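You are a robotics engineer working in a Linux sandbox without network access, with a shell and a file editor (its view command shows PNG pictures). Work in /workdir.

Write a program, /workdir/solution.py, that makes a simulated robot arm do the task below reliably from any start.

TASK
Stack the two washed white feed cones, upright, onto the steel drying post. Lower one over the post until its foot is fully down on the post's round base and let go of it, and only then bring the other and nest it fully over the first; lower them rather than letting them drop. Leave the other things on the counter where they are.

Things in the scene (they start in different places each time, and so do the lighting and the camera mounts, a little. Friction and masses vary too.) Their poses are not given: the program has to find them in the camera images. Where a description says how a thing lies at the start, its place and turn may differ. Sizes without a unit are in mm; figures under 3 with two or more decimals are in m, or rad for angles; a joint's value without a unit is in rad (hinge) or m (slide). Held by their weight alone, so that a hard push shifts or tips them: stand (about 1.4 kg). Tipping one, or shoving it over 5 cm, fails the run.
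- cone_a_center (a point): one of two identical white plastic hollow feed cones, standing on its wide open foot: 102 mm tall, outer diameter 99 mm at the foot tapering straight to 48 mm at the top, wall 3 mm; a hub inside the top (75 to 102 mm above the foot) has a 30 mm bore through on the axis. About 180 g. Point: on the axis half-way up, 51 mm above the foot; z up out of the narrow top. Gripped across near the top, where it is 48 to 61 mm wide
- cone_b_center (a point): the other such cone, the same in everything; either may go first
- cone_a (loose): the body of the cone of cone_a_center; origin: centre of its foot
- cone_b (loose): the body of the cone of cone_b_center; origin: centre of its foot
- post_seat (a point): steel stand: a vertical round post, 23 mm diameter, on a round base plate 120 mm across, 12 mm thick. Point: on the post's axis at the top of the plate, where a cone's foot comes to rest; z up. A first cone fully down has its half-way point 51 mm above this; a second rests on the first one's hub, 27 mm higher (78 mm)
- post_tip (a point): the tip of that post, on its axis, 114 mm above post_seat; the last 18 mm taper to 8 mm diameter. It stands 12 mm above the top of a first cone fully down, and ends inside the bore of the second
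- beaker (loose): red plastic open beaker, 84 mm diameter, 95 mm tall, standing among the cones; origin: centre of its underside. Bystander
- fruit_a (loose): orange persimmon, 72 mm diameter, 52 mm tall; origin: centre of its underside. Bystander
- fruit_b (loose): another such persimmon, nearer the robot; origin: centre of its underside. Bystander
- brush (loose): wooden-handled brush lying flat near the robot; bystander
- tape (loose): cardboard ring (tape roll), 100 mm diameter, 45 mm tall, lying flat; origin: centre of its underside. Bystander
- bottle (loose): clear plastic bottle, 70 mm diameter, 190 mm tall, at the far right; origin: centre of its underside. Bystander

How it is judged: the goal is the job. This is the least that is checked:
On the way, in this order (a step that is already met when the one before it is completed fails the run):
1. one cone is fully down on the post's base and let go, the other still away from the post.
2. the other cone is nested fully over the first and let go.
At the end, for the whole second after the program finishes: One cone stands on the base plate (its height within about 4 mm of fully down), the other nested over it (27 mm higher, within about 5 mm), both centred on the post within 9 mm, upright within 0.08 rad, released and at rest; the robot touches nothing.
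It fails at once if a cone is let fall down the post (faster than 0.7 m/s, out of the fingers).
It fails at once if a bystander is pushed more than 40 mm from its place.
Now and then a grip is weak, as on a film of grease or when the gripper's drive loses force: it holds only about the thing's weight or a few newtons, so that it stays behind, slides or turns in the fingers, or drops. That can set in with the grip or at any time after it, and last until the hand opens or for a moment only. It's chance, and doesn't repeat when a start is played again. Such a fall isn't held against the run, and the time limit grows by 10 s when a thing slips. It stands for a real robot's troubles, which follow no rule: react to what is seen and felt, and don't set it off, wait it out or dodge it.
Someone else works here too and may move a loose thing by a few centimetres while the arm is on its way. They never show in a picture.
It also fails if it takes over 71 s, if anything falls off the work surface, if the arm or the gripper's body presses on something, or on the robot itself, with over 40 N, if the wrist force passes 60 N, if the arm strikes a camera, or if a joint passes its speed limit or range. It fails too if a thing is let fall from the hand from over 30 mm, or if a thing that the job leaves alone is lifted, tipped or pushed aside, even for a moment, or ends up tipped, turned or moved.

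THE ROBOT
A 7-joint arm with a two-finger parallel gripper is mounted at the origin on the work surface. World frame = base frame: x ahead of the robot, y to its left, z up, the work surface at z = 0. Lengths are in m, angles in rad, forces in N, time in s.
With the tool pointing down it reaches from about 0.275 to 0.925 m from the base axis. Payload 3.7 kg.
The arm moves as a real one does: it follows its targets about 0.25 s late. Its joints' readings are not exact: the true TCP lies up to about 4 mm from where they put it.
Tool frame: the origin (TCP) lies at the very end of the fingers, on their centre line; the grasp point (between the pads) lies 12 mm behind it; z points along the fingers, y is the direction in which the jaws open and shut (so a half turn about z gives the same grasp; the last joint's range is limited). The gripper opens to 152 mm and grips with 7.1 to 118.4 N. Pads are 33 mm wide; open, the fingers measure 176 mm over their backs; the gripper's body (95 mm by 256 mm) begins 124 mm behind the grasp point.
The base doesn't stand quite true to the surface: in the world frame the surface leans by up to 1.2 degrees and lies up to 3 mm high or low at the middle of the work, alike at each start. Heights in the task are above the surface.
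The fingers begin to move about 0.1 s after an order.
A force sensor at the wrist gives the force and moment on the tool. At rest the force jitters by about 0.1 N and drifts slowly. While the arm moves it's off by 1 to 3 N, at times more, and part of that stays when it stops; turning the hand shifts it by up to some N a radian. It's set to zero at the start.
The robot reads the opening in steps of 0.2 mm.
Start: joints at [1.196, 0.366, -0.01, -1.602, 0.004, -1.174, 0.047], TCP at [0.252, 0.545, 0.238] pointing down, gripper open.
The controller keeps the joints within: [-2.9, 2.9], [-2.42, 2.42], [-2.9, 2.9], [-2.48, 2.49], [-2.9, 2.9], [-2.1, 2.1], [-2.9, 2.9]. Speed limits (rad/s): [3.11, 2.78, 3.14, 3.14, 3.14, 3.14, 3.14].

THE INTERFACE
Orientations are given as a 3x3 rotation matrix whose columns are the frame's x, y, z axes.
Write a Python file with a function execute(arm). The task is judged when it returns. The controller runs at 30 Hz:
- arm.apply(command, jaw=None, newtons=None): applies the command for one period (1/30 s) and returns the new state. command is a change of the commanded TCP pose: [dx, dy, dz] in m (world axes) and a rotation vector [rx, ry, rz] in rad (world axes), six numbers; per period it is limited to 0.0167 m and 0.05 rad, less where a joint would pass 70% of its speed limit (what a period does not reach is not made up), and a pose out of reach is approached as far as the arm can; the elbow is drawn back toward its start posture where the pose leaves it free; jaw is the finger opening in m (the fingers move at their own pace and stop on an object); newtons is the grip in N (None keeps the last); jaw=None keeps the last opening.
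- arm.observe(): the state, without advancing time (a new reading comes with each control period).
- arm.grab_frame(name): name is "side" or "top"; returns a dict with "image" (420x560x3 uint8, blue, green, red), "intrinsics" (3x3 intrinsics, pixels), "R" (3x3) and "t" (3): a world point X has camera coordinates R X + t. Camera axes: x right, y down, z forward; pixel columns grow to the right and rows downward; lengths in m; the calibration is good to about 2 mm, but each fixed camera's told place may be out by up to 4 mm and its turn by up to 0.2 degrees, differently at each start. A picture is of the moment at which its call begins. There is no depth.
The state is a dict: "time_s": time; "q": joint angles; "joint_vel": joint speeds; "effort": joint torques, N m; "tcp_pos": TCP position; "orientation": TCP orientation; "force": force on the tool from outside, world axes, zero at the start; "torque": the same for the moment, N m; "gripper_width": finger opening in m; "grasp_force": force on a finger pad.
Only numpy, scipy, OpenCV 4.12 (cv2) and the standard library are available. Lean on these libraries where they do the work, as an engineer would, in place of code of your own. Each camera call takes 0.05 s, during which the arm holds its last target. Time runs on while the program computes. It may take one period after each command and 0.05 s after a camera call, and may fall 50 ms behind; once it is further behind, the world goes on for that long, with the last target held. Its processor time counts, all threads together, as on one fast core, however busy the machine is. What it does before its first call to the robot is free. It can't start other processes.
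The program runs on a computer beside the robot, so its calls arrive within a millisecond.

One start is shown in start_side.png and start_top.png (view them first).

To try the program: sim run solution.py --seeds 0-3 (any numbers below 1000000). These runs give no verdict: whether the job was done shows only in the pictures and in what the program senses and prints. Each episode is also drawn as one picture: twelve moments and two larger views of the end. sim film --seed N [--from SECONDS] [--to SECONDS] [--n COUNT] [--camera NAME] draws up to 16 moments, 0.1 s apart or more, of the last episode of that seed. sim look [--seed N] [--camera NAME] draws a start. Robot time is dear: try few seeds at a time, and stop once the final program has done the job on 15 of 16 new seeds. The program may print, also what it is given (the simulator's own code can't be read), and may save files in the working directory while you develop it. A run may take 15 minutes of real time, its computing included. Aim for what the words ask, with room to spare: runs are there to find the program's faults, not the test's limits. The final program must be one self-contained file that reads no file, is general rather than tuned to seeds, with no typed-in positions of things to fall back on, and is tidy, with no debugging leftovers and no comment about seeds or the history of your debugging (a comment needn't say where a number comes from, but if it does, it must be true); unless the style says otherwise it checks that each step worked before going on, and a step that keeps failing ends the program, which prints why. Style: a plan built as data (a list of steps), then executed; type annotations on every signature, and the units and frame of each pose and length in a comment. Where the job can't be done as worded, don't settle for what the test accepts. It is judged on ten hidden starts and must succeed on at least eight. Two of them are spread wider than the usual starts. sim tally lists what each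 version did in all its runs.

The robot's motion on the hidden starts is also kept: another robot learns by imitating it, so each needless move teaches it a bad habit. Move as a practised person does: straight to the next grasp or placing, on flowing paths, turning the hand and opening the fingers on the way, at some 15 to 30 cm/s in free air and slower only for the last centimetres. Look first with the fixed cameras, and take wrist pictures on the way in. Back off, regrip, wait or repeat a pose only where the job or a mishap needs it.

View /workdir/start_side.png

View /workdir/start_top.png

```bash
cd /workdir; ls -la; sim --help; sim run --help; sim look --help; sim film --help; nproc; python3 -V
```

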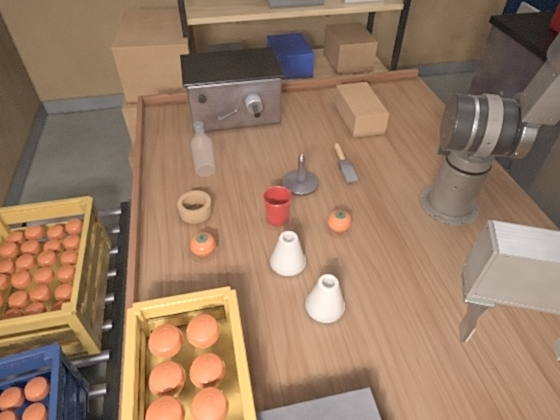

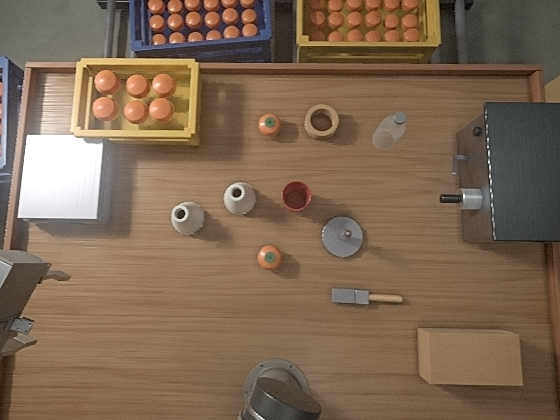

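```text
total 668
drwxr-xr-x  3 agent agent   4096 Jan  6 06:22 .
drwxr-xr-x 23 root  root    4096 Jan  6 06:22 ..
drwxr-xr-x  2 agent agent   4096 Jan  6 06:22 pics
-rw-r--r--  1 agent agent 325851 Jan  1  1970 start_side.png
-rw-r--r--  1 agent agent 341801 Jan  1  1970 start_top.png
usage: sim [-h] {run,look,film,tally} ...

positional arguments:
  {run,look,film,tally}

options:
  -h, --help            show this help message and exit
usage: sim run [-h] [--seeds SEEDS] [--film] program

positional arguments:
  program

options:
  -h, --help     show this help message and exit
  --seeds SEEDS
  --film
usage: sim look [-h] [--seed SEED] [--camera CAMERA]

options:
  -h, --help       show this help message and exit
  --seed SEED
  --camera CAMERA
usage: sim film [-h] [--seed SEED] [--from START] [--to STOP] [--n N]
                [--camera CAMERA]

options:
  -h, --help       show this help message and exit
  --seed SEED
  --from START
  --to STOP
  --n N
  --camera CAMERA
4
Python 3.13.15
```

```bash
cd /workdir; for s in 1 2 3 4 5 6; do sim look --seed $s; done; ls -la pics; sim tally; python3 -c "import cv2,scipy,numpy;print(cv2.__version__,scipy.__version__,numpy.__version__)"
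```

```text
picture: /workdir/pics/look_1.png
picture: /workdir/pics/look_2.png
picture: /workdir/pics/look_3.png
picture: /workdir/pics/look_4.png
picture: /workdir/pics/look_5.png
picture: /workdir/pics/look_6.png
total 1956
drwxr-xr-x 2 agent agent   4096 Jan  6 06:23 .
drwxr-xr-x 3 agent agent   4096 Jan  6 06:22 ..
-rw-r--r-- 1 agent agent 337361 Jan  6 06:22 look_1.png
-rw-r--r-- 1 agent agent 324184 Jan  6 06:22 look_2.png
-rw-r--r-- 1 agent agent 327912 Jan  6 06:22 look_3.png
-rw-r--r-- 1 agent agent 322180 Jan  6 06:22 look_4.png
-rw-r--r-- 1 agent agent 334274 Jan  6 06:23 look_5.png
-rw-r--r-- 1 agent agent 333280 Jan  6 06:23 look_6.png
no runs yet
4.12.0 1.16.1 2.3.5
```

```bash
cd /workdir; python3 -c "
import cv2,numpy as np
im=[cv2.imread(f'pics/look_{i}.png') for i in range(1,7)]
print(im[0].shape)
cv2.imwrite('pics/m.png',np.vstack([np.hstack(im[:3]),np.hstack(im[3:])]))"
```

View /workdir/pics/m.png

```text
(420, 560, 3)
```

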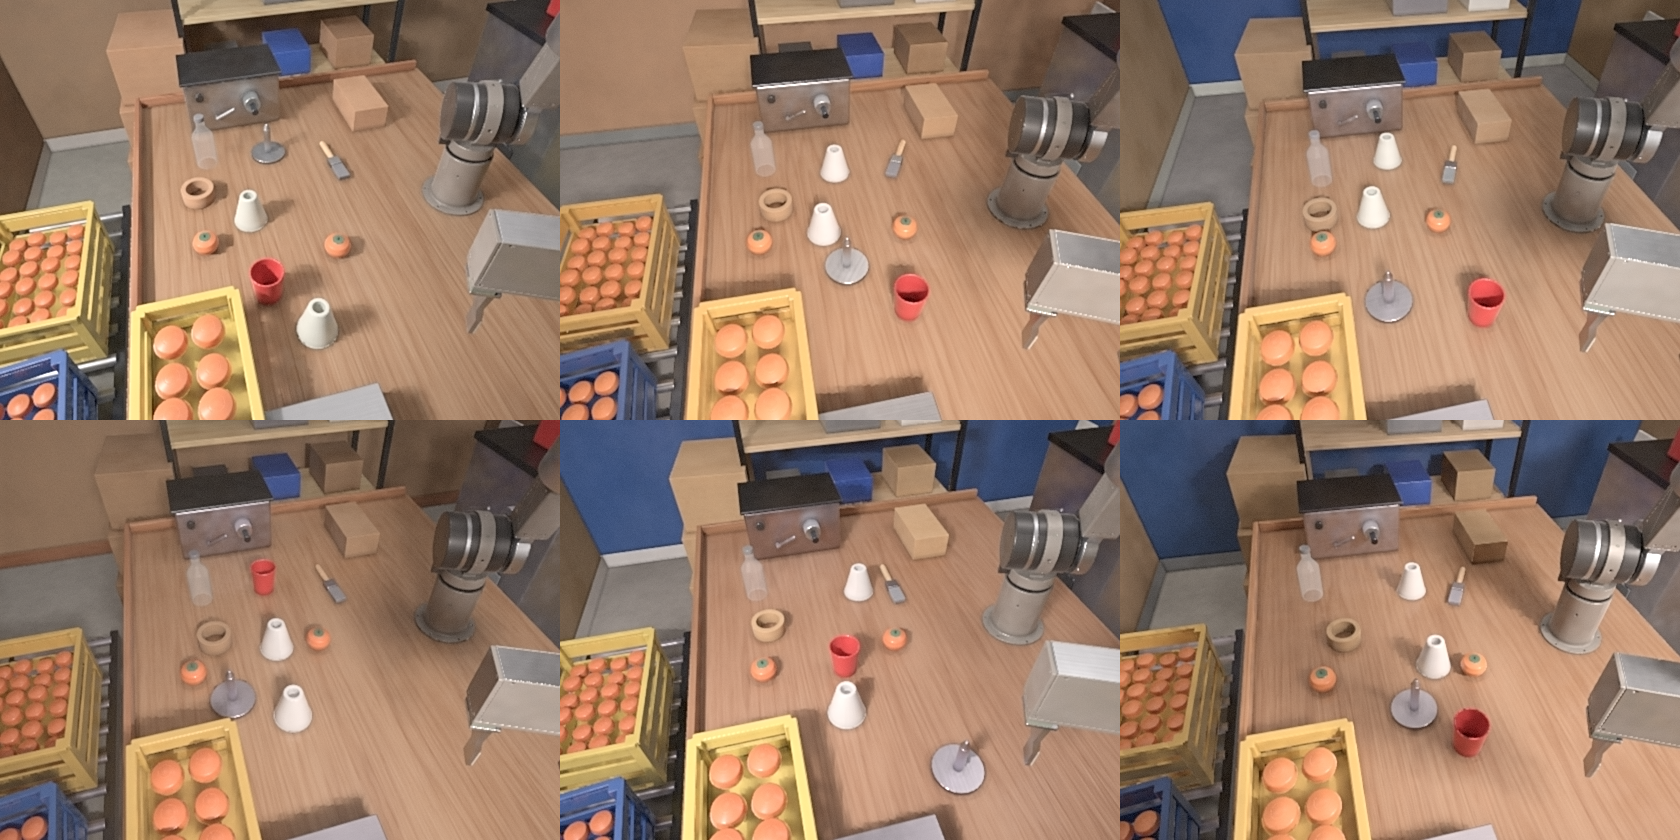

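```bash
cd /workdir; mkdir -p data; cat > cap.py <<'E'
import pickle,time,glob,numpy as np
def execute(arm):
    s=arm.observe()
    fr={n:arm.grab_frame(n) for n in ("side","top")}
    fr2={n:arm.grab_frame(n) for n in ("side","top")}
    k=len(glob.glob('/workdir/data/cap_*.pkl'))
    pickle.dump((s,fr,fr2),open(f'/workdir/data/cap_{time.time_ns()}.pkl','wb'))
    np.set_printoptions(precision=4,suppress=True)
    print(s)
    for n,f in fr.items(): print(n,f['intrinsics'],f['R'],-f['R'].T@f['t'])
E
time sim run cap.py --seeds 1-2; ls data pics; for s in 1 2 3 4 5 6; do sim look --seed $s --camera top; done; ls pics
```

```text
seed 1: ran (1.5 s)
  peaks (forces smoothed over 0.04 s; joint_speed as a share of its limit): {'wrist_N': 0.03, 'joint_speed': 0.0}
  printed:
    {'time_s': 0.0, 'q': array([ 1.1958,  0.3669, -0.01  , -1.6026,  0.004 , -1.1737,  0.0468]), 'joint_vel': array([-0.0024, -0.0001,  0.003 ,  0.0017,  0.0014,  0.0031,  0.0013]), 'effort': array([ -0.2877, -50.2219,  -2.6254,  28.5237,  -1.1666,  -0.0625,
             0.0059]), 'tcp_pos': array([0.2513, 0.5443, 0.2378]), 'orientation': array([[ 0.4193,  0.9078, -0.0007],
           [ 0.9078, -0.4193, -0.0014],
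           [-0.0015, -0.0001, -1.    ]]), 'force': array([0., 0., 0.]), 'torque': array([ 0.0054, -0.0123,  0.0036]), 'grasp_force': 0.0, 'gripper_width': 0.15251}
    side [[415.219    0.     285.162 ]
     [  0.     415.219  203.9747]
     [  0.       0.       1.    ]] [[-0.9711  0.2385 -0.0102]
     [ 0.1772  0.6918 -0.7   ]
     [-0.1599 -0.6816 -0.7141]] [0.7249 0.7894 0.9216]
    top [[413.4721   0.     274.9893]
     [  0.     413.4721 201.5093]
     [  0.       0.       1.    ]] [[-0.02   -0.9997 -0.0128]
     [-0.9839  0.0219 -0.1774]
     [ 0.1776  0.009  -0.9841]] [ 0.3337 -0.0083  1.2464]
seed 2: ran (1.5 s)
  peaks (forces smoothed over 0.04 s; joint_speed as a share of its limit): {'wrist_N': 0.03, 'joint_speed': 0.0}
  printed:
    {'time_s': 0.0, 'q': array([ 1.1958,  0.3669, -0.01  , -1.6026,  0.004 , -1.1737,  0.0468]), 'joint_vel': array([ 0.0019,  0.0011,  0.0016, -0.0029,  0.001 ,  0.0016,  0.0004]), 'effort': array([ -0.2887, -50.228 ,  -2.6352,  28.5158,  -1.1706,  -0.0645,
            -0.0011]), 'tcp_pos': array([0.2513, 0.5443, 0.2378]), 'orientation': array([[ 0.4193,  0.9079, -0.0007],
           [ 0.9079, -0.4193, -0.0013],
           [-0.0015, -0.0001, -1.    ]]), 'force': array([0., 0., 0.]), 'torque': array([ 0.0014,  0.0071, -0.0038]), 'grasp_force': 0.0, 'gripper_width': 0.15251}
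    side [[415.219    0.     285.162 ]
     [  0.     415.219  203.9747]
     [  0.       0.       1.    ]] [[-0.9819  0.1891  0.0088]
     [ 0.1297  0.7055 -0.6967]
     [-0.138  -0.683  -0.7173]] [0.7207 0.7919 0.943 ]
    top [[413.4721   0.     274.9893]
     [  0.     413.4721 201.5093]
     [  0.       0.       1.    ]] [[ 0.0148 -0.9997  0.0183]
     [-0.9849 -0.0177 -0.172 ]
     [ 0.1723 -0.0154 -0.9849]] [0.3434 0.0096 1.2496]
2 run
data:
cap_1799216613075286489.pkl
cap_1799216613258161490.pkl

pics:
look_1.png
look_2.png
look_3.png
look_4.png
look_5.png
look_6.png
m.png
picture: /workdir/pics/look_7.png
picture: /workdir/pics/look_8.png
picture: /workdir/pics/look_9.png
picture: /workdir/pics/look_10.png
picture: /workdir/pics/look_11.png
picture: /workdir/pics/look_12.png
look_1.png
look_10.png
look_11.png
look_12.png
look_2.png
look_3.png
look_4.png
look_5.png
look_6.png
look_7.png
look_8.png
look_9.png
m.png

real	0m5.307s
user	0m0.070s
sys	0m0.008s
```

```bash
cd /workdir; sim run cap.py --seeds 3-14 | grep -c ran; python3 -c "
import cv2,numpy as np,pickle,glob
D=[pickle.load(open(f,'rb')) for f in sorted(glob.glob('data/cap*'))]
im=[d[1]['top']['image'] for d in D[:12]]
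cv2.imwrite('pics/m.png',np.vstack([np.hstack(im[i:i+3]) for i in (0,3,6,9)]))
im=[cv2.resize(D[i][1][c]['image'][110:350,140:420],None,fx=3,fy=3,interpolation=cv2.INTER_CUBIC) for i in (0,1) for c in ('top','side')]
cv2.imwrite('pics/m2.png',np.vstack([np.hstack(im[:2]),np.hstack(im[2:])]))
print(np.std(D[0][1]['top']['image'].astype(float)-D[0][2]['top']['image']))
"
```

View /workdir/pics/m.png

View /workdir/pics/m2.png

```text
12
3.988701620393778
```

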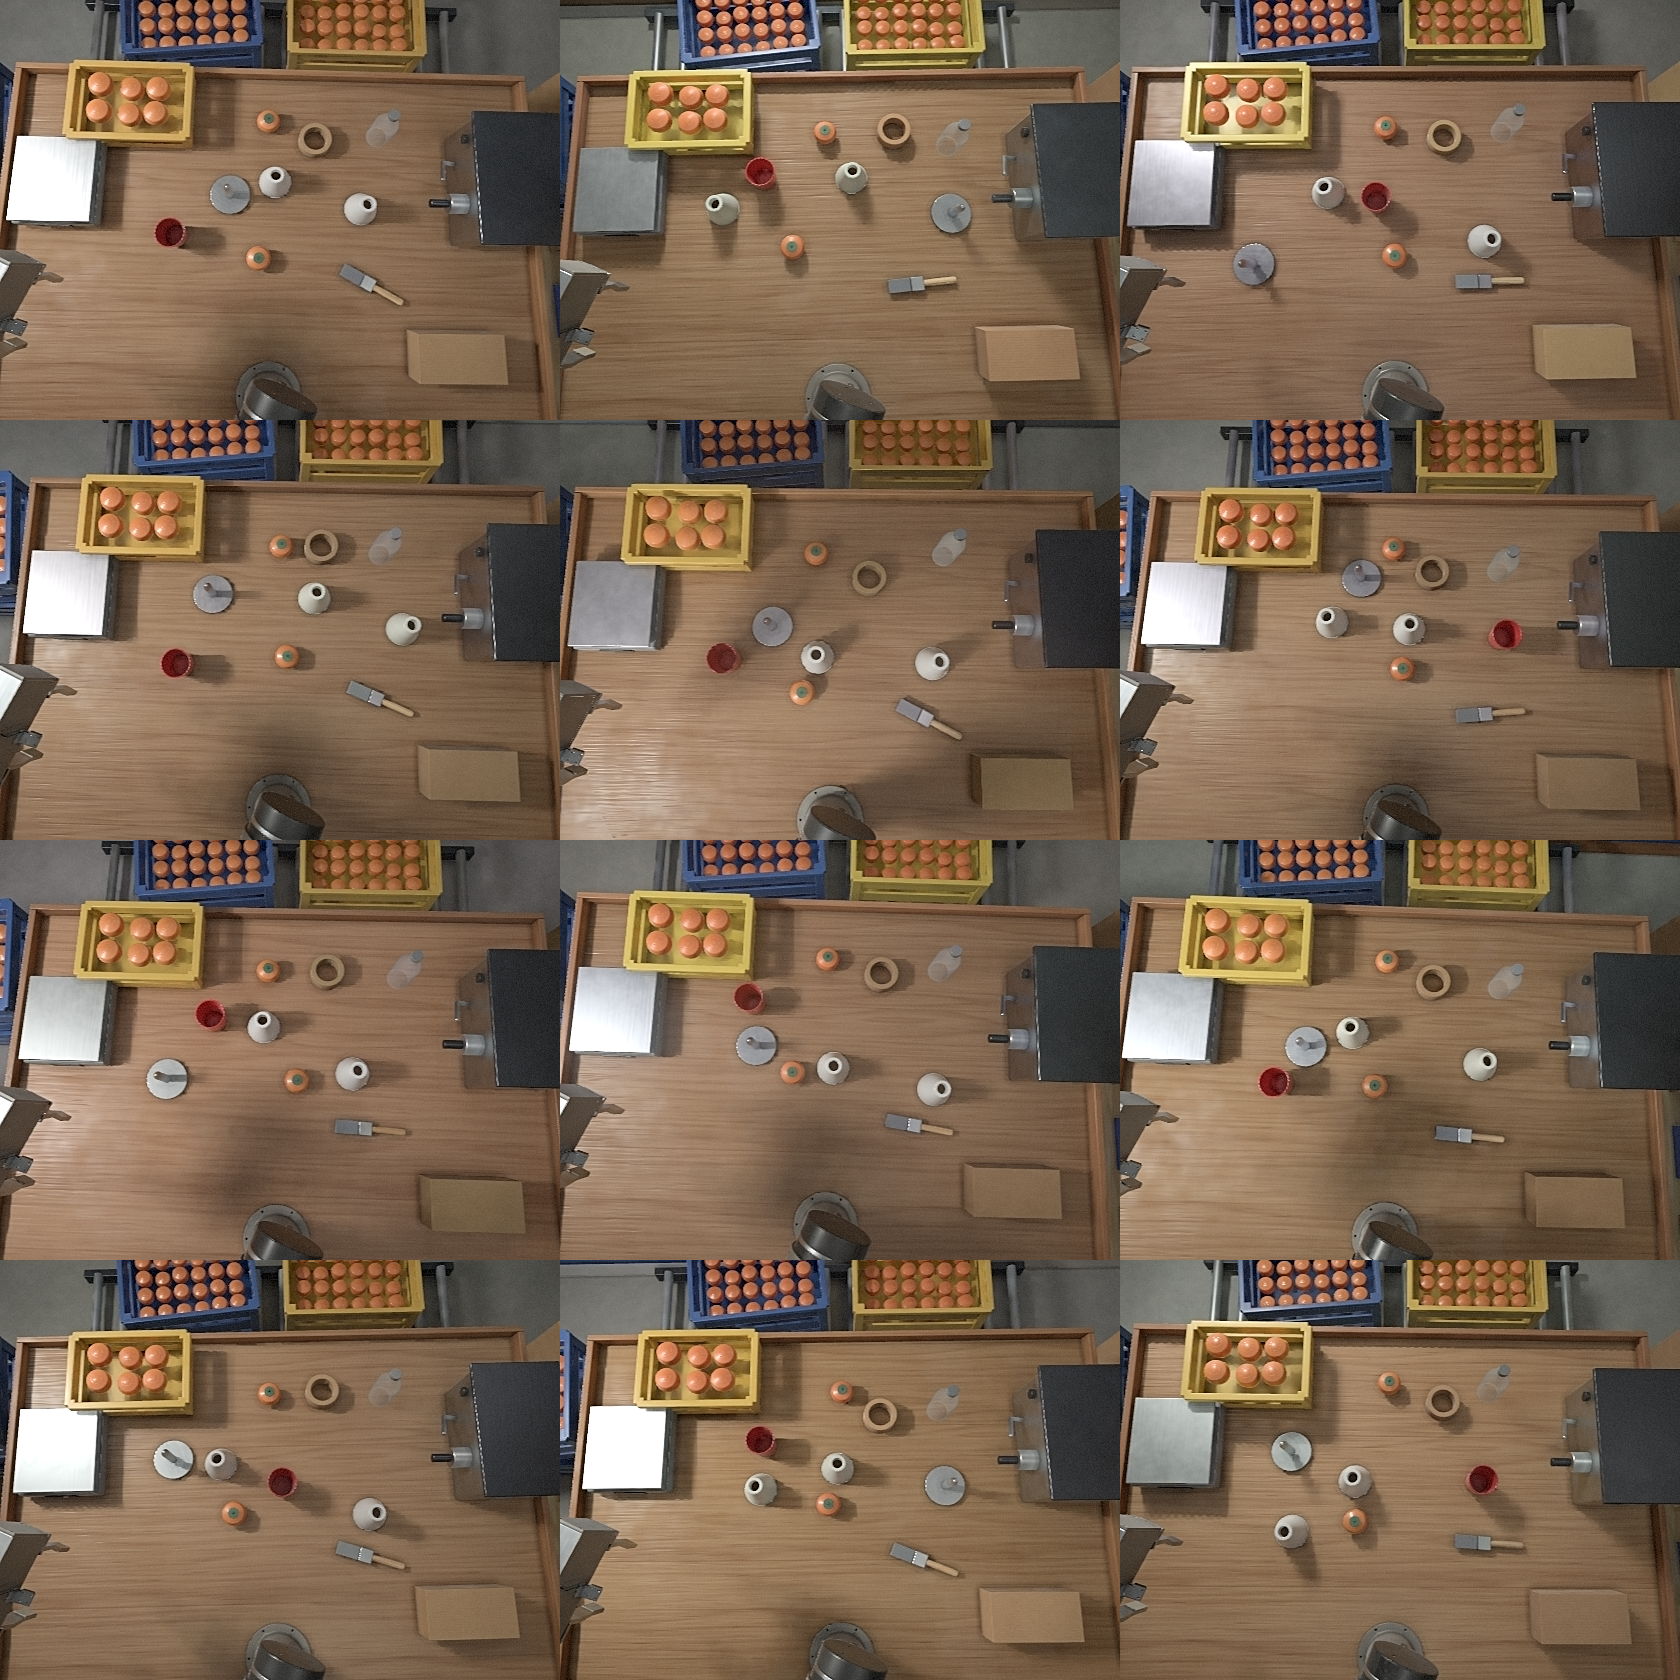

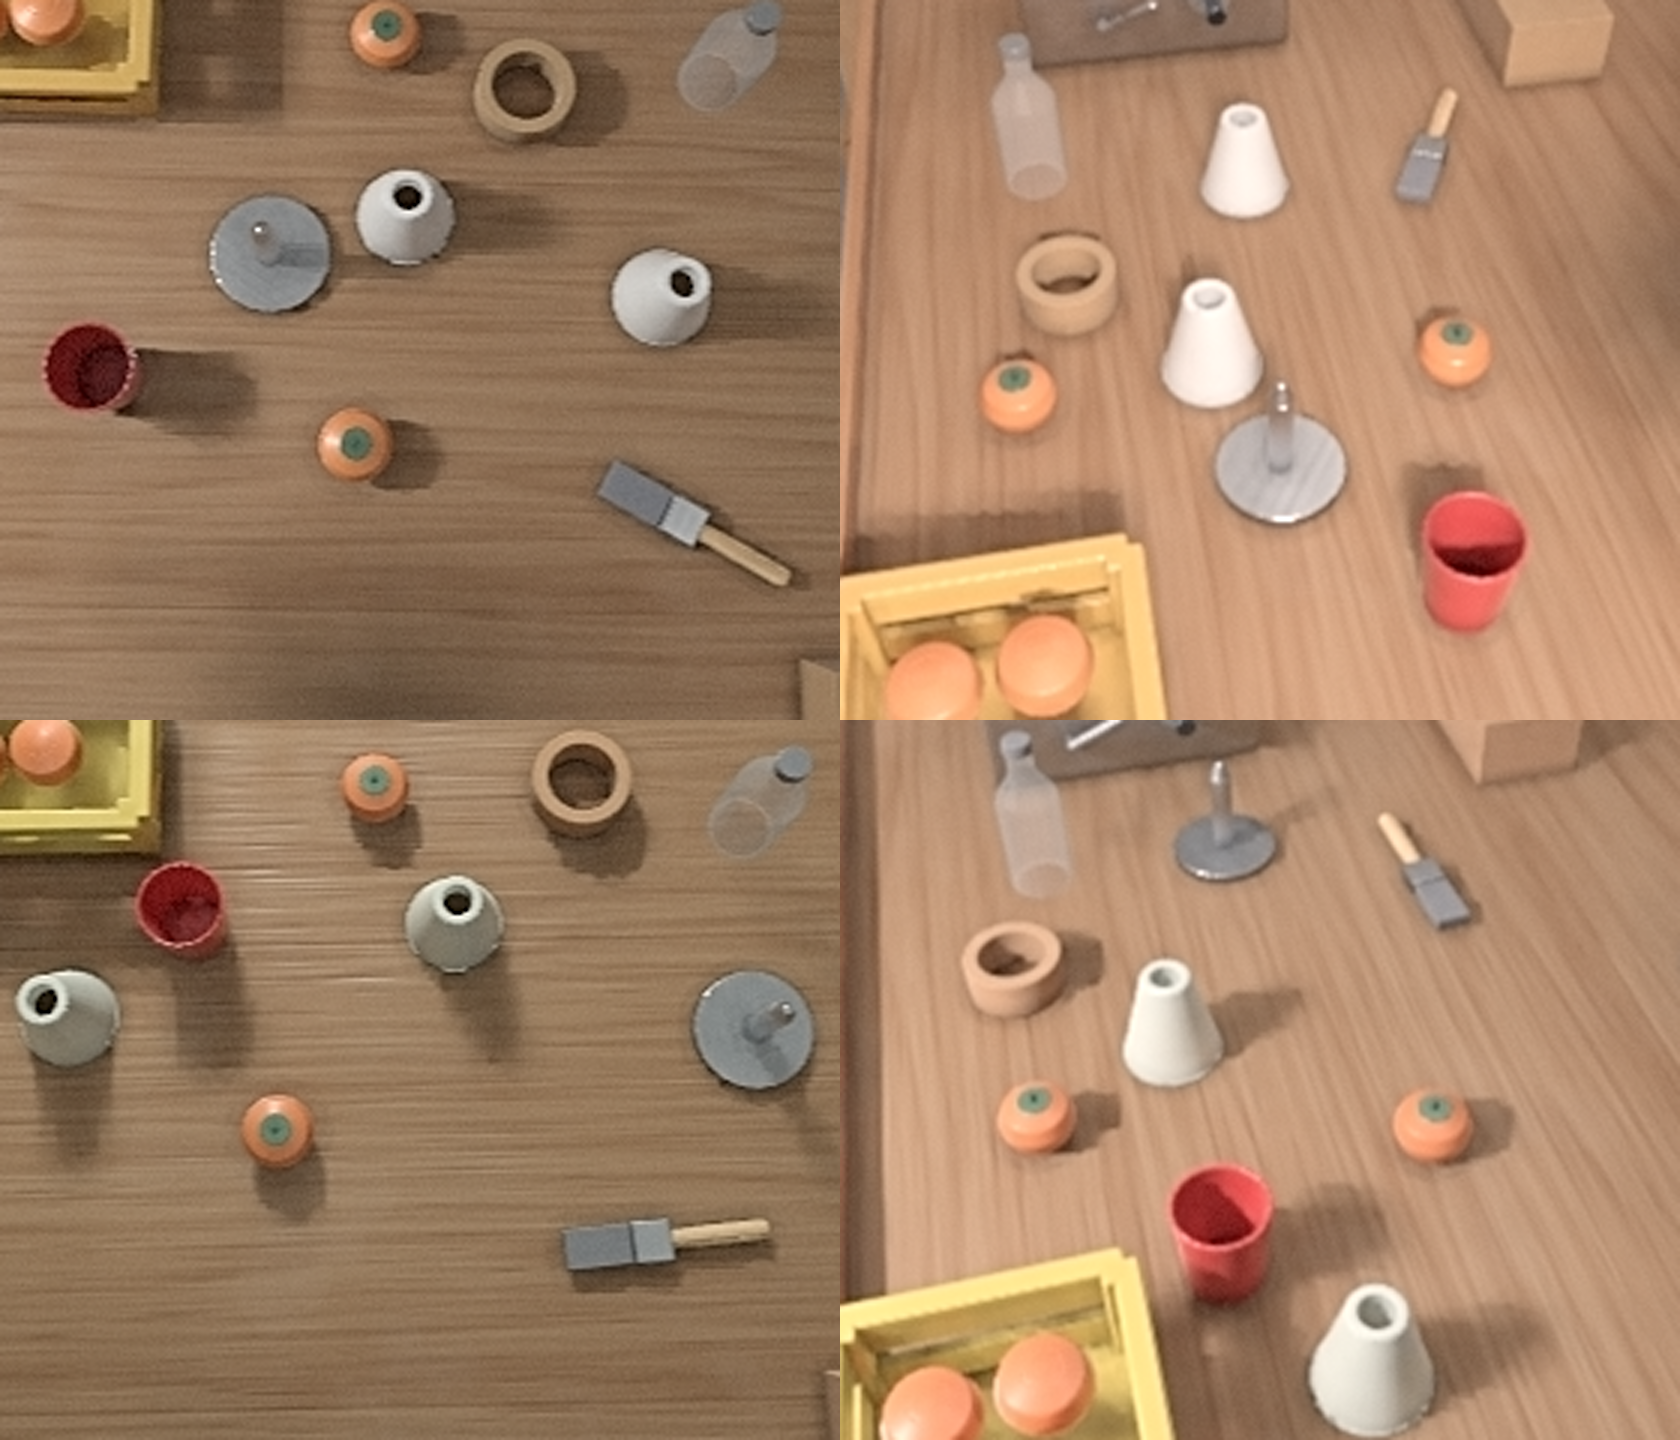

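```bash
cd /workdir; cat > t1.py <<'E'
import cv2,numpy as np,pickle,glob
D=[pickle.load(open(f,'rb')) for f in sorted(glob.glob('data/cap*'))]
def g(im):
    f=cv2.GaussianBlur(im.astype(np.float32),(0,0),0.8)
    r=(f[...,0]+5)/(f[...,2]+5)
    k=np.median(r[120:330,150:420]); print(round(float(k),2),end=' ')
    return np.clip((r-k)/(1-k)*170+40,0,255).astype(np.uint8)
im=[g(D[i][1][c]['image']) for i in (0,1,4,6,9,11) for c in ('top','side')]
cv2.imwrite('pics/m.png',np.vstack([np.hstack(im[i:i+4]) for i in (0,4,8)]))
E
python3 t1.py
```

View /workdir/pics/m.png

```text
0.62 0.61 0.62 0.64 0.63 0.62 0.62 0.64 0.63 0.63 0.62 0.62
```

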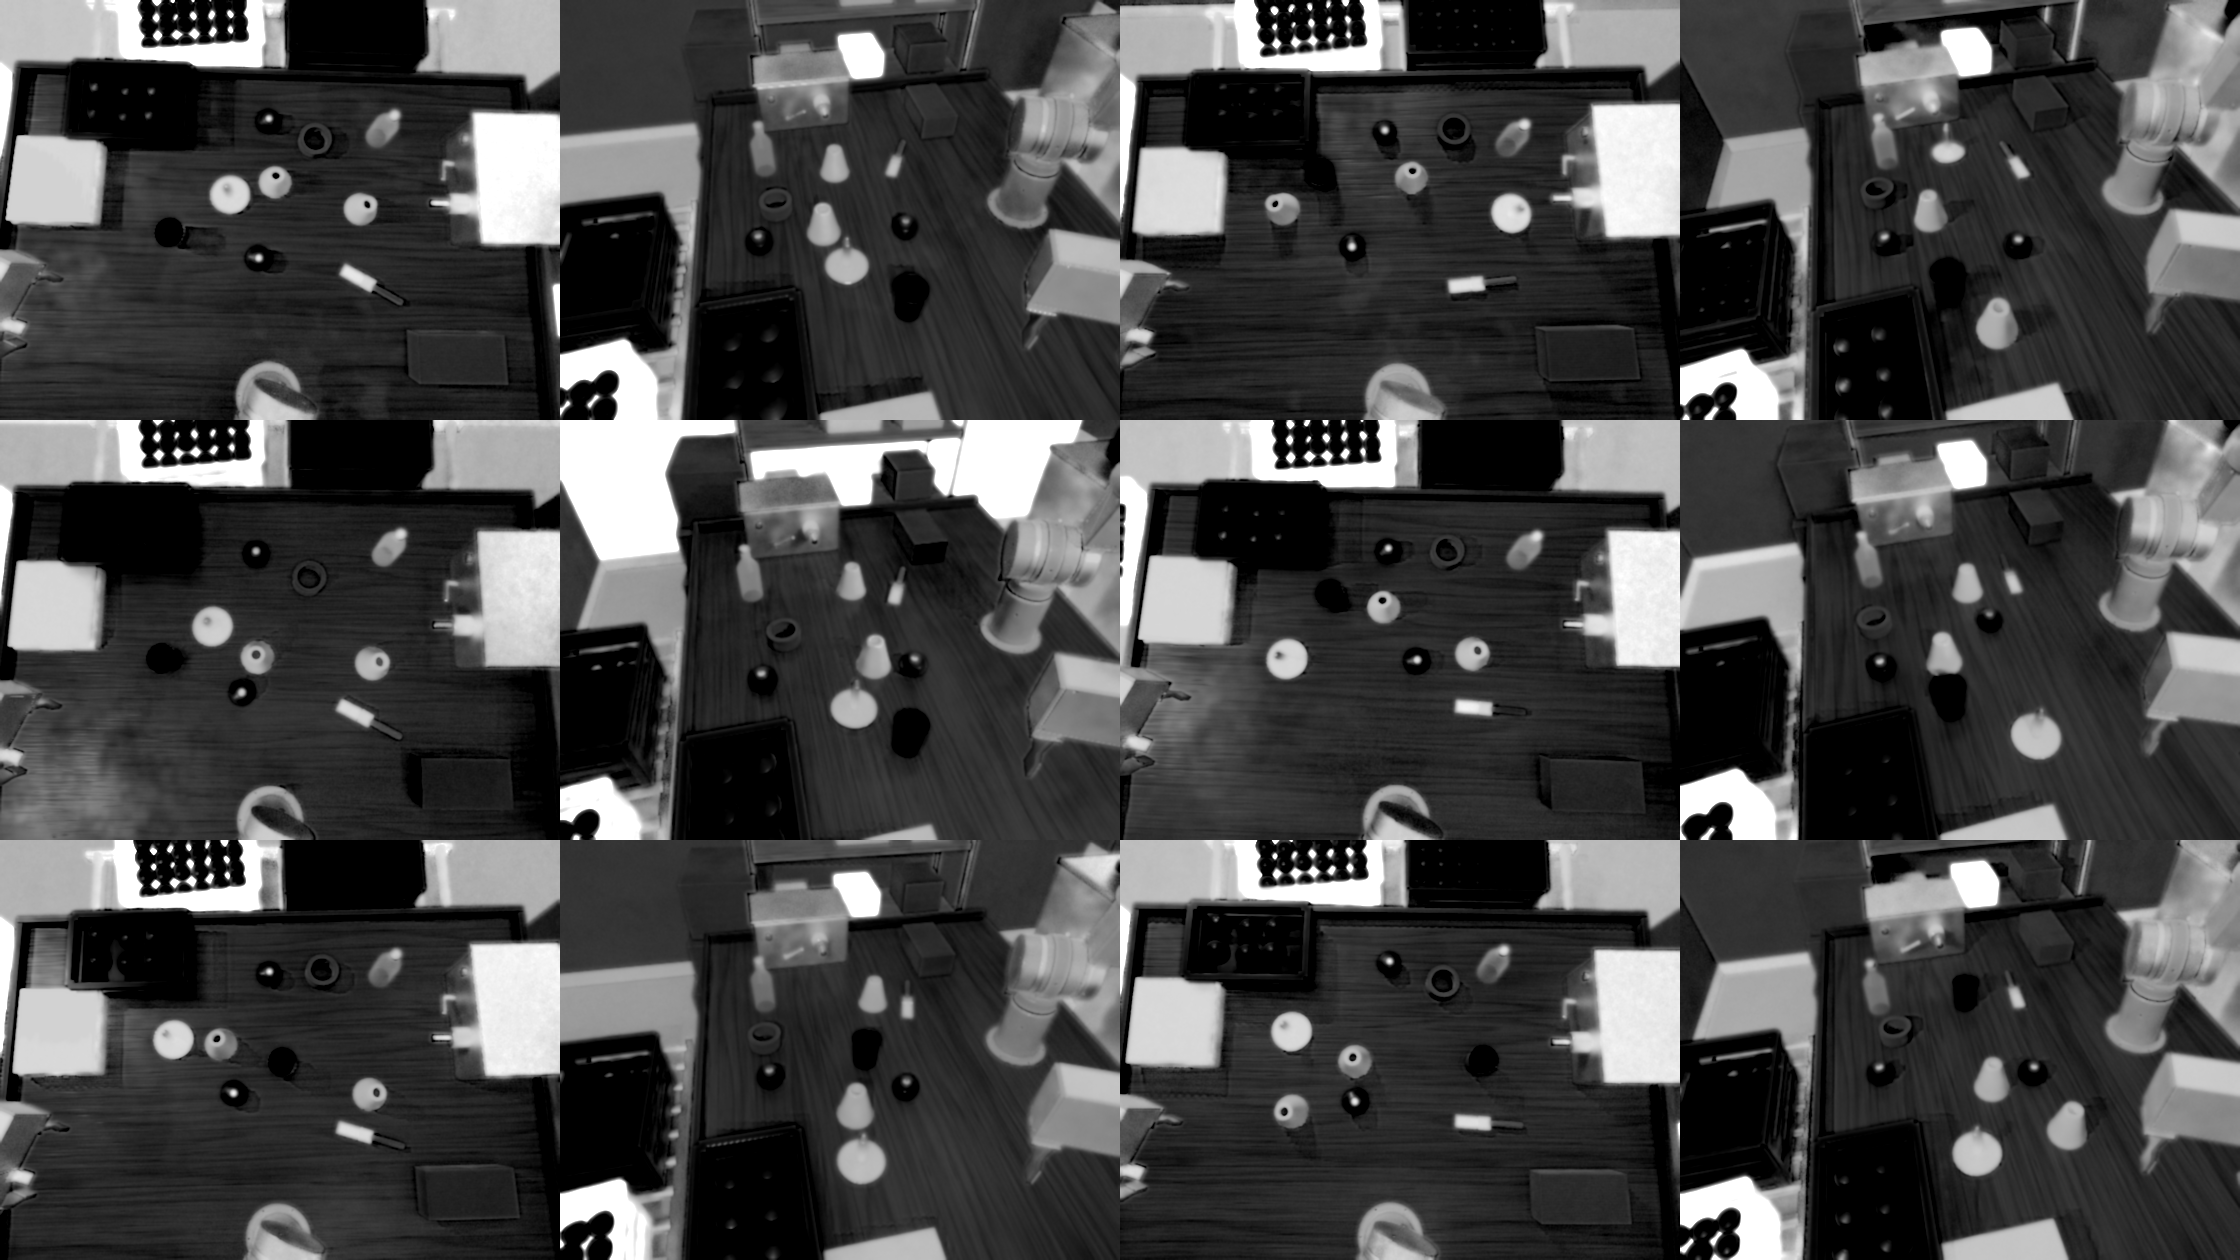

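```bash
cd /workdir; cat > vis.py <<'E'
from __future__ import annotations
from dataclasses import dataclass
import cv2, numpy as np
from scipy.optimize import least_squares
cv2.setNumThreads(1)
Vec=np.ndarray
UP=np.array([0,0,1.])
CONE=((0.0495,0.0),(0.024,0.102))
PLATE=((0.060,0.0),(0.060,0.012))
@dataclass
class Sighting:
    eye: Vec
    ray: Vec
    quality: float
    fat: float=0
    def at_height(self,z): return self.eye+self.ray*(z-self.eye[2])/self.ray[2]
class View:
    def __init__(self,frame):
        self.K,self.R,self.t=(np.asarray(frame[k],float) for k in ("intrinsics","R","t"))
        self.eye=-self.R.T@self.t
        self.image=frame["image"]
        blue,_,red=cv2.split(cv2.GaussianBlur(self.image.astype(np.float32),(0,0),0.7)+5)
        wood=float(np.median((blue/red)[120:330:3,150:420:3]))
        self.excess=blue-wood*red
        self.grey=self.excess/((1-wood)*red)
    def project(self,p):
        h=(p@self.R.T+self.t)@self.K.T
        return h[...,:2]/h[...,2:]
    def ray(self,px):
        r=self.R.T@np.linalg.solve(self.K,[px[0],px[1],1.0]); return r/np.linalg.norm(r)
    def outline(self,shape,foot,axis=UP):
        a=np.linspace(0,2*np.pi,48,endpoint=False)[:,None]
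        u=np.cross(axis,[0.6,0.0,0.8] if abs(axis[1])>0.5 else [0,1.,0]); u/=np.linalg.norm(u)
        circle=np.cos(a)*u+np.sin(a)*np.cross(axis,u)
        px=self.project(np.vstack([foot+h*axis+r*circle for r,h in shape]))
        hull=cv2.convexHull(px.astype(np.float32))[:,0].astype(float)
        hull=np.vstack([hull,hull[:1]])
        s=np.r_[0,np.cumsum(np.linalg.norm(np.diff(hull,axis=0),axis=1))]
        at=np.linspace(0,s[-1],64,endpoint=False)
        pts=np.column_stack([np.interp(at,s,hull[:,i]) for i in (0,1)])
        tan=np.roll(pts,-1,0)-np.roll(pts,1,0)
        n=tan[:,::-1]*[1,-1]
        return pts,n/np.linalg.norm(n,axis=1,keepdims=True)
    @staticmethod
    def sample(img,px):
        return cv2.remap(img,px.astype(np.float32),None,cv2.INTER_LINEAR,borderMode=cv2.BORDER_REPLICATE)
    def find(self,shape,guess,reach,axis=UP):
        pts,n=self.outline(shape,guess,axis)
        span=reach*self.K[0,0]/np.linalg.norm(guess-self.eye)
        g=np.arange(-np.ceil(span/1.5),np.ceil(span/1.5)+1)*1.5
        shifts=np.stack(np.meshgrid(g,g),-1).reshape(-1,1,2)
        inside=np.clip(self.sample(self.grey,pts[::2]-2*n[::2]+shifts),0,0.7)
        outside=np.clip(self.sample(self.grey,pts[::2]+2*n[::2]+shifts),0,0.7)
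        px=self.project(guess)+shifts[np.argmax((inside-0.7*outside).sum(1)),0]
        steps=np.arange(-4,4.01,0.5)
        fat=0
        for _ in range(2):
            s=Sighting(self.eye,self.ray(px),0.0)
            pts,n=self.outline(shape,s.at_height(guess[2]),axis)
            line=pts[:,None]+steps[:,None]*n[:,None]
            grey=self.sample(self.grey,line)
            fall=-np.diff(self.sample(self.excess,line),axis=1)
            w=np.clip(fall-0.4*fall.max(1,keepdims=True),0,None)+1e-9
            edge=w@(steps[1:]-0.25)/w.sum(1)
            inner,outer=grey[:,:3].mean(1),grey[:,-3:].mean(1)
            ok=(inner-outer>0.3)&(inner>0.45)&(np.abs(outer)<0.4)
            if ok.sum()<12: return s
            A=np.vstack([np.column_stack([n[ok],np.ones(ok.sum())]),[0,0,2.]]); b=np.r_[edge[ok],0]
            wt=np.ones(len(b))
            for _ in range(5):
                x=np.linalg.lstsq(A*wt[:,None],b*wt,rcond=None)[0]
                r=A@x-b
                wt=1/np.sqrt(1+(r/0.4)**2); wt[-1]=1
            px=px+x[:2]
        return Sighting(self.eye,self.ray(px),float(np.sum(np.abs(edge[ok]-n[ok]@x[:2]-np.clip(x[2],-.5,.5))<0.8)/len(pts)),x[2])
    def blobs(self):
        mask=cv2.morphologyEx((self.grey>0.5).astype(np.uint8),cv2.MORPH_CLOSE,np.ones((1,1),np.uint8))
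        cs,_=cv2.findContours(mask,cv2.RETR_CCOMP,cv2.CHAIN_APPROX_SIMPLE)
        cv2.drawContours(mask,[c for c in cs if cv2.contourArea(c)<250],-1,1,-1)
        d=cv2.distanceTransform(mask,cv2.DIST_L2,5)
        pk=(d>=cv2.dilate(d,np.ones((15,15),np.uint8)))&(d>8)&(d<28)
        return cv2.connectedComponentsWithStats(pk.astype(np.uint8))[3][1:]
def triangulate(ss):
    P=[np.eye(3)-np.outer(s.ray,s.ray) for s in ss]
    return np.linalg.solve(sum(P),sum(p@s.eye for p,s in zip(P,ss)))
E
cat > t2.py <<'E'
from vis import *
import pickle,glob,time
np.set_printoptions(precision=1,suppress=True,linewidth=200)
D=[pickle.load(open(f,'rb')) for f in sorted(glob.glob('data/cap*'))]
rows=[]
for i,d in enumerate(D):
    t0=time.time()
    top,side=View(d[1]['top']),View(d[1]['side'])
    top2,side2=View(d[2]['top']),View(d[2]['side'])
    print(i)
    for b in top.blobs():
        p=Sighting(top.eye,top.ray(b),0).at_height(0.01)
        if not(0.22<np.hypot(*p[:2])<0.95 and p[0]>0.15): continue
        p[2]=0
        for nm,sh in (('cone',CONE),('plate',PLATE)):
            a=top.find(sh,p,0.02); c=side.find(sh,a.at_height(0),0.025)
            if a.quality+c.quality>0.7:
                X=triangulate([a,c])
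                X2=triangulate([top2.find(sh,p,0.02),side2.find(sh,a.at_height(0),0.025)])
                print('  ',nm,X*1e3,'q %.2f %.2f fat %.2f %.2f'%(a.quality,c.quality,a.fat,c.fat),(c.at_height(X[2])-a.at_height(X[2]))[:2]*1e3,(X2-X)*1e3)
                if a.quality+c.quality>1.3: rows.append([*X,nm=='plate',i])
    print('  t',time.time()-t0)
r=np.array(rows);A=np.c_[r[:,0]-0.55,r[:,1],np.ones(len(r)),r[:,3]]
x=np.linalg.lstsq(A,r[:,2],rcond=None)[0];print(x*1e3,np.std(A@x-r[:,2])*1e3,len(r))
res=(r[:,2]-A@x)*1e3
for i in range(len(D)): print(res[r[:,4]==i])
E
python3 t2.py
```

```text
0
   cone [624.5  -7.8  -5.7] q 0.97 1.00 fat -0.08 -0.29 [-0.6  0.3] [ 0. -0.  0.]
   plate [581.3 129.   -0.1] q 1.00 0.67 fat -0.29 -0.91 [-0.2  0.1] [ 0. -0. -0.]
   cone [ 545.1 -272.9  -10.1] q 0.98 1.00 fat -0.11 -0.36 [ 0. -0.] [ 0. -0.  0.]
  t 0.27211833000183105
1
   cone [633.4 -47.5   5.6] q 0.86 0.75 fat -0.04 -0.23 [ 4.9 -2.4] [ 0. -0. -0.]
   cone [545.  342.    9.6] q 0.86 0.78 fat -0.23 -0.25 [ 5.3 -2.5] [-0.  -0.  -0.1]
   cone [ 514.3 -354.2   -5.8] q 0.39 0.36 fat 0.31 0.30 [13.1 -7.3] [-0.1  0.1  0. ]
   plate [ 517.2 -345.4    4.3] q 0.98 0.41 fat -0.60 -1.22 [ 4.3 -2.5] [ 0. -0. -0.]
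  t 0.19875335693359375
2
   cone [580.4 196.5   3.4] q 0.75 0.95 fat -0.11 -0.21 [ 1.7 -0.8] [0.  0.1 0.1]
   cone [ 428.4 -272.3   -3.1] q 0.98 1.00 fat -0.16 -0.21 [ 3.1 -1.6] [0. 0. 0.]
   plate [368.9 408.6   9.5] q 1.00 0.75 fat -0.51 -0.84 [-0.6  0.3] [-0.  0.  0.]
  t 0.12952828407287598
3
   plate [617.8 212.9   4.6] q 1.00 0.70 fat -0.40 -0.95 [-1.3  0.5] [-0.   0.   0.1]
   cone [612.1 -98.2  -0.1] q 0.91 1.00 fat -0.09 -0.25 [-1.6  0.7] [0. 0. 0.]
   cone [612.1 -98.2  -0.1] q 0.91 1.00 fat -0.10 -0.25 [-1.6  0.7] [0. 0. 0.]
   cone [ 522.1 -365.4   -0.6] q 0.88 1.00 fat -0.18 -0.23 [-1.9  1. ] [0.1 0.  0.1]
  t 0.13728761672973633
4
   plate [545.4 178.4   1.9] q 1.00 0.80 fat -0.29 -0.73 [ 0.8 -0.3] [-0.  0. -0.]
   cone [454.7  41.2  -2.8] q 0.78 0.77 fat -0.18 -0.28 [ 0.2 -0.1] [0.1 0.  0.1]
   cone [ 439.4 -300.4   -4.4] q 0.83 0.88 fat -0.10 -0.28 [-1.5  0.7] [-0.1 -0.1 -0.1]
   cone [ 439.4 -300.4   -4.4] q 0.83 0.88 fat -0.10 -0.28 [-1.5  0.8] [-0.  -0.1 -0.1]
  t 0.13986659049987793
5
   cone [700.6 112.1 -15.3] q 0.44 0.34 fat 0.49 0.21 [-8.8  4.3] [-0.1  0.1 -0. ]
   plate [699.9 118.2  -1.8] q 0.94 0.58 fat -0.47 -1.04 [ 2.1 -1. ] [-0.  -0.1  0.1]
   cone [559.4 206.3  -1.4] q 0.72 0.89 fat -0.15 -0.32 [ 1.6 -0.8] [0.1 0.  0.1]
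   cone [541.3 -32.   -4.9] q 0.77 1.00 fat -0.23 -0.40 [ 2.7 -1.4] [-0.1  0.1  0. ]
  t 0.1389930248260498
6
   cone [601.2  52.9  -1.6] q 0.95 0.77 fat -0.19 -0.30 [ 1.4 -0.7] [-0.   0.1  0.1]
   cone [ 466.  -214.5   -2.2] q 0.91 1.00 fat -0.31 -0.32 [ 1.3 -0.7] [0.1 0.1 0.1]
   plate [435.5 334.1   5.1] q 1.00 0.78 fat -0.48 -0.85 [ 1.3 -0.6] [-0. -0.  0.]
  t 0.15329813957214355
7
   plate [513.9 226.9   2.8] q 1.00 0.83 fat -0.32 -0.90 [-3.6  1.7] [-0.   0.  -0.1]
   cone [452.1  -8.   -3.9] q 0.92 0.97 fat -0.22 -0.40 [-3.5  1.7] [ 0.  -0.1 -0.1]
   cone [ 395.9 -314.2   -7.1] q 0.86 1.00 fat -0.24 -0.36 [-2.5  1.3] [-0.  -0.1 -0. ]
  t 0.1226656436920166
8
   cone [578.4 113.8   7.4] q 0.88 0.91 fat -0.11 -0.31 [-1.6  0.8] [0. 0. 0.]
   plate [531.8 249.2  12.4] q 1.00 0.95 fat -0.26 -0.64 [-1.3  0.6] [-0. -0.  0.]
   cone [ 493.3 -272.4    4.2] q 0.94 1.00 fat -0.11 -0.32 [-1.6  0.9] [ 0.  -0.1 -0.1]
  t 0.13601255416870117
9
   cone [583.8 307.3  -8. ] q 0.39 0.33 fat 0.42 0.07 [-13.3   6.6] [0. 0. 0.]
   plate [578.8 308.9   5.7] q 1.00 0.70 fat -0.46 -0.96 [-4.7  2.3] [ 0.  0. -0.]
   cone [561.9 165.1   0.2] q 0.62 1.00 fat -0.09 -0.43 [-3.8  1.9] [-0.   0.1  0. ]
   cone [ 398.8 -281.5   -7.9] q 0.89 1.00 fat -0.23 -0.45 [-2.   1.1] [0.  0.1 0.1]
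  t 0.11091804504394531
10
   cone [539.3   5.6  -0.6] q 0.86 1.00 fat -0.13 -0.29 [ 7.  -3.4] [-0.1 -0.  -0. ]
   cone [476.8 240.7   3.2] q 0.92 0.98 fat -0.00 -0.19 [ 6.5 -3.1] [-0.  -0.1 -0.1]
   cone [ 479.3 -329.7  -13.9] q 0.41 0.33 fat 0.33 0.54 [10.5 -5.8] [-0.1  0.1  0.2]
   plate [ 483.4 -317.9   -0.8] q 1.00 0.61 fat -0.49 -1.02 [ 6.6 -3.7] [0. 0. 0.]
   cone [476.8 240.7   3.3] q 0.92 0.98 fat -0.00 -0.19 [ 6.5 -3.1] [-0.  -0.  -0.1]
  t 0.1520555019378662
11
   cone [592.5 302.9  -4.9] q 0.39 0.33 fat 0.35 0.09 [-5.6  2.4] [-0.  -0.   0.2]
   plate [584.6 304.8   8.1] q 1.00 0.84 fat -0.40 -0.66 [-0.5  0.2] [ 0.  0. -0.]
   cone [496.6 112.5   4.7] q 0.77 0.89 fat -0.14 -0.25 [ 1.5 -0.7] [-0.  0.  0.]
   cone [347.3 294.3   8. ] q 0.81 0.91 fat -0.24 -0.17 [-0.5  0.2] [-0.   0.1  0.1]
  t 0.09814715385437012
12
   cone [675.5 159.4  18.6] q 0.41 0.31 fat 0.29 0.23 [-5.3  2.2] [ 0.   0.  -0.1]
   plate [681.3 149.9  10.4] q 1.00 0.70 fat -0.36 -0.83 [-3.9  1.6] [ 0. -0.  0.]
   cone [ 488.4 -191.3    3.9] q 0.91 1.00 fat -0.23 -0.25 [-2.7  1.3] [0.  0.1 0.1]
   cone [479.4 364.8   9.5] q 0.73 0.88 fat -0.06 -0.09 [-4.4  2. ] [-0.  0. -0.]
  t 0.11429286003112793
13
   cone [592.3  57.1   4. ] q 0.92 0.98 fat -0.16 -0.21 [ 5.4 -2.3] [-0.  0.  0.]
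   plate [525.6 218.2   9.3] q 1.00 0.86 fat -0.37 -0.84 [ 5.1 -2.2] [-0.  0. -0.]
   cone [ 421.9 -331.7   -0.4] q 0.97 1.00 fat -0.12 -0.29 [ 5.  -2.5] [-0.  0.  0.]
  t 0.12146782875061035
[-2.  13.3  0.5  2.5] 3.8582358108565398 45
[-6.  -4.8 -7. ]
[5.9 4.5 5.8]
[ 0.4 -0.2  0.7]
[-1.1  0.8  0.8  3.7]
[-3.5 -4.  -1.2 -1.2]
[-6.1 -4.6 -5. ]
[-2.7 -0.  -2.6]
[-3.3 -4.5 -3.7]
[5.5 6.  7.2]
[-1.4 -2.5 -5. ]
[-1.2 -0.6  0.3 -0.6]
[1.1 2.5 3.1]
[5.6 5.8 4. ]
[2.8 3.4 3.2]
```

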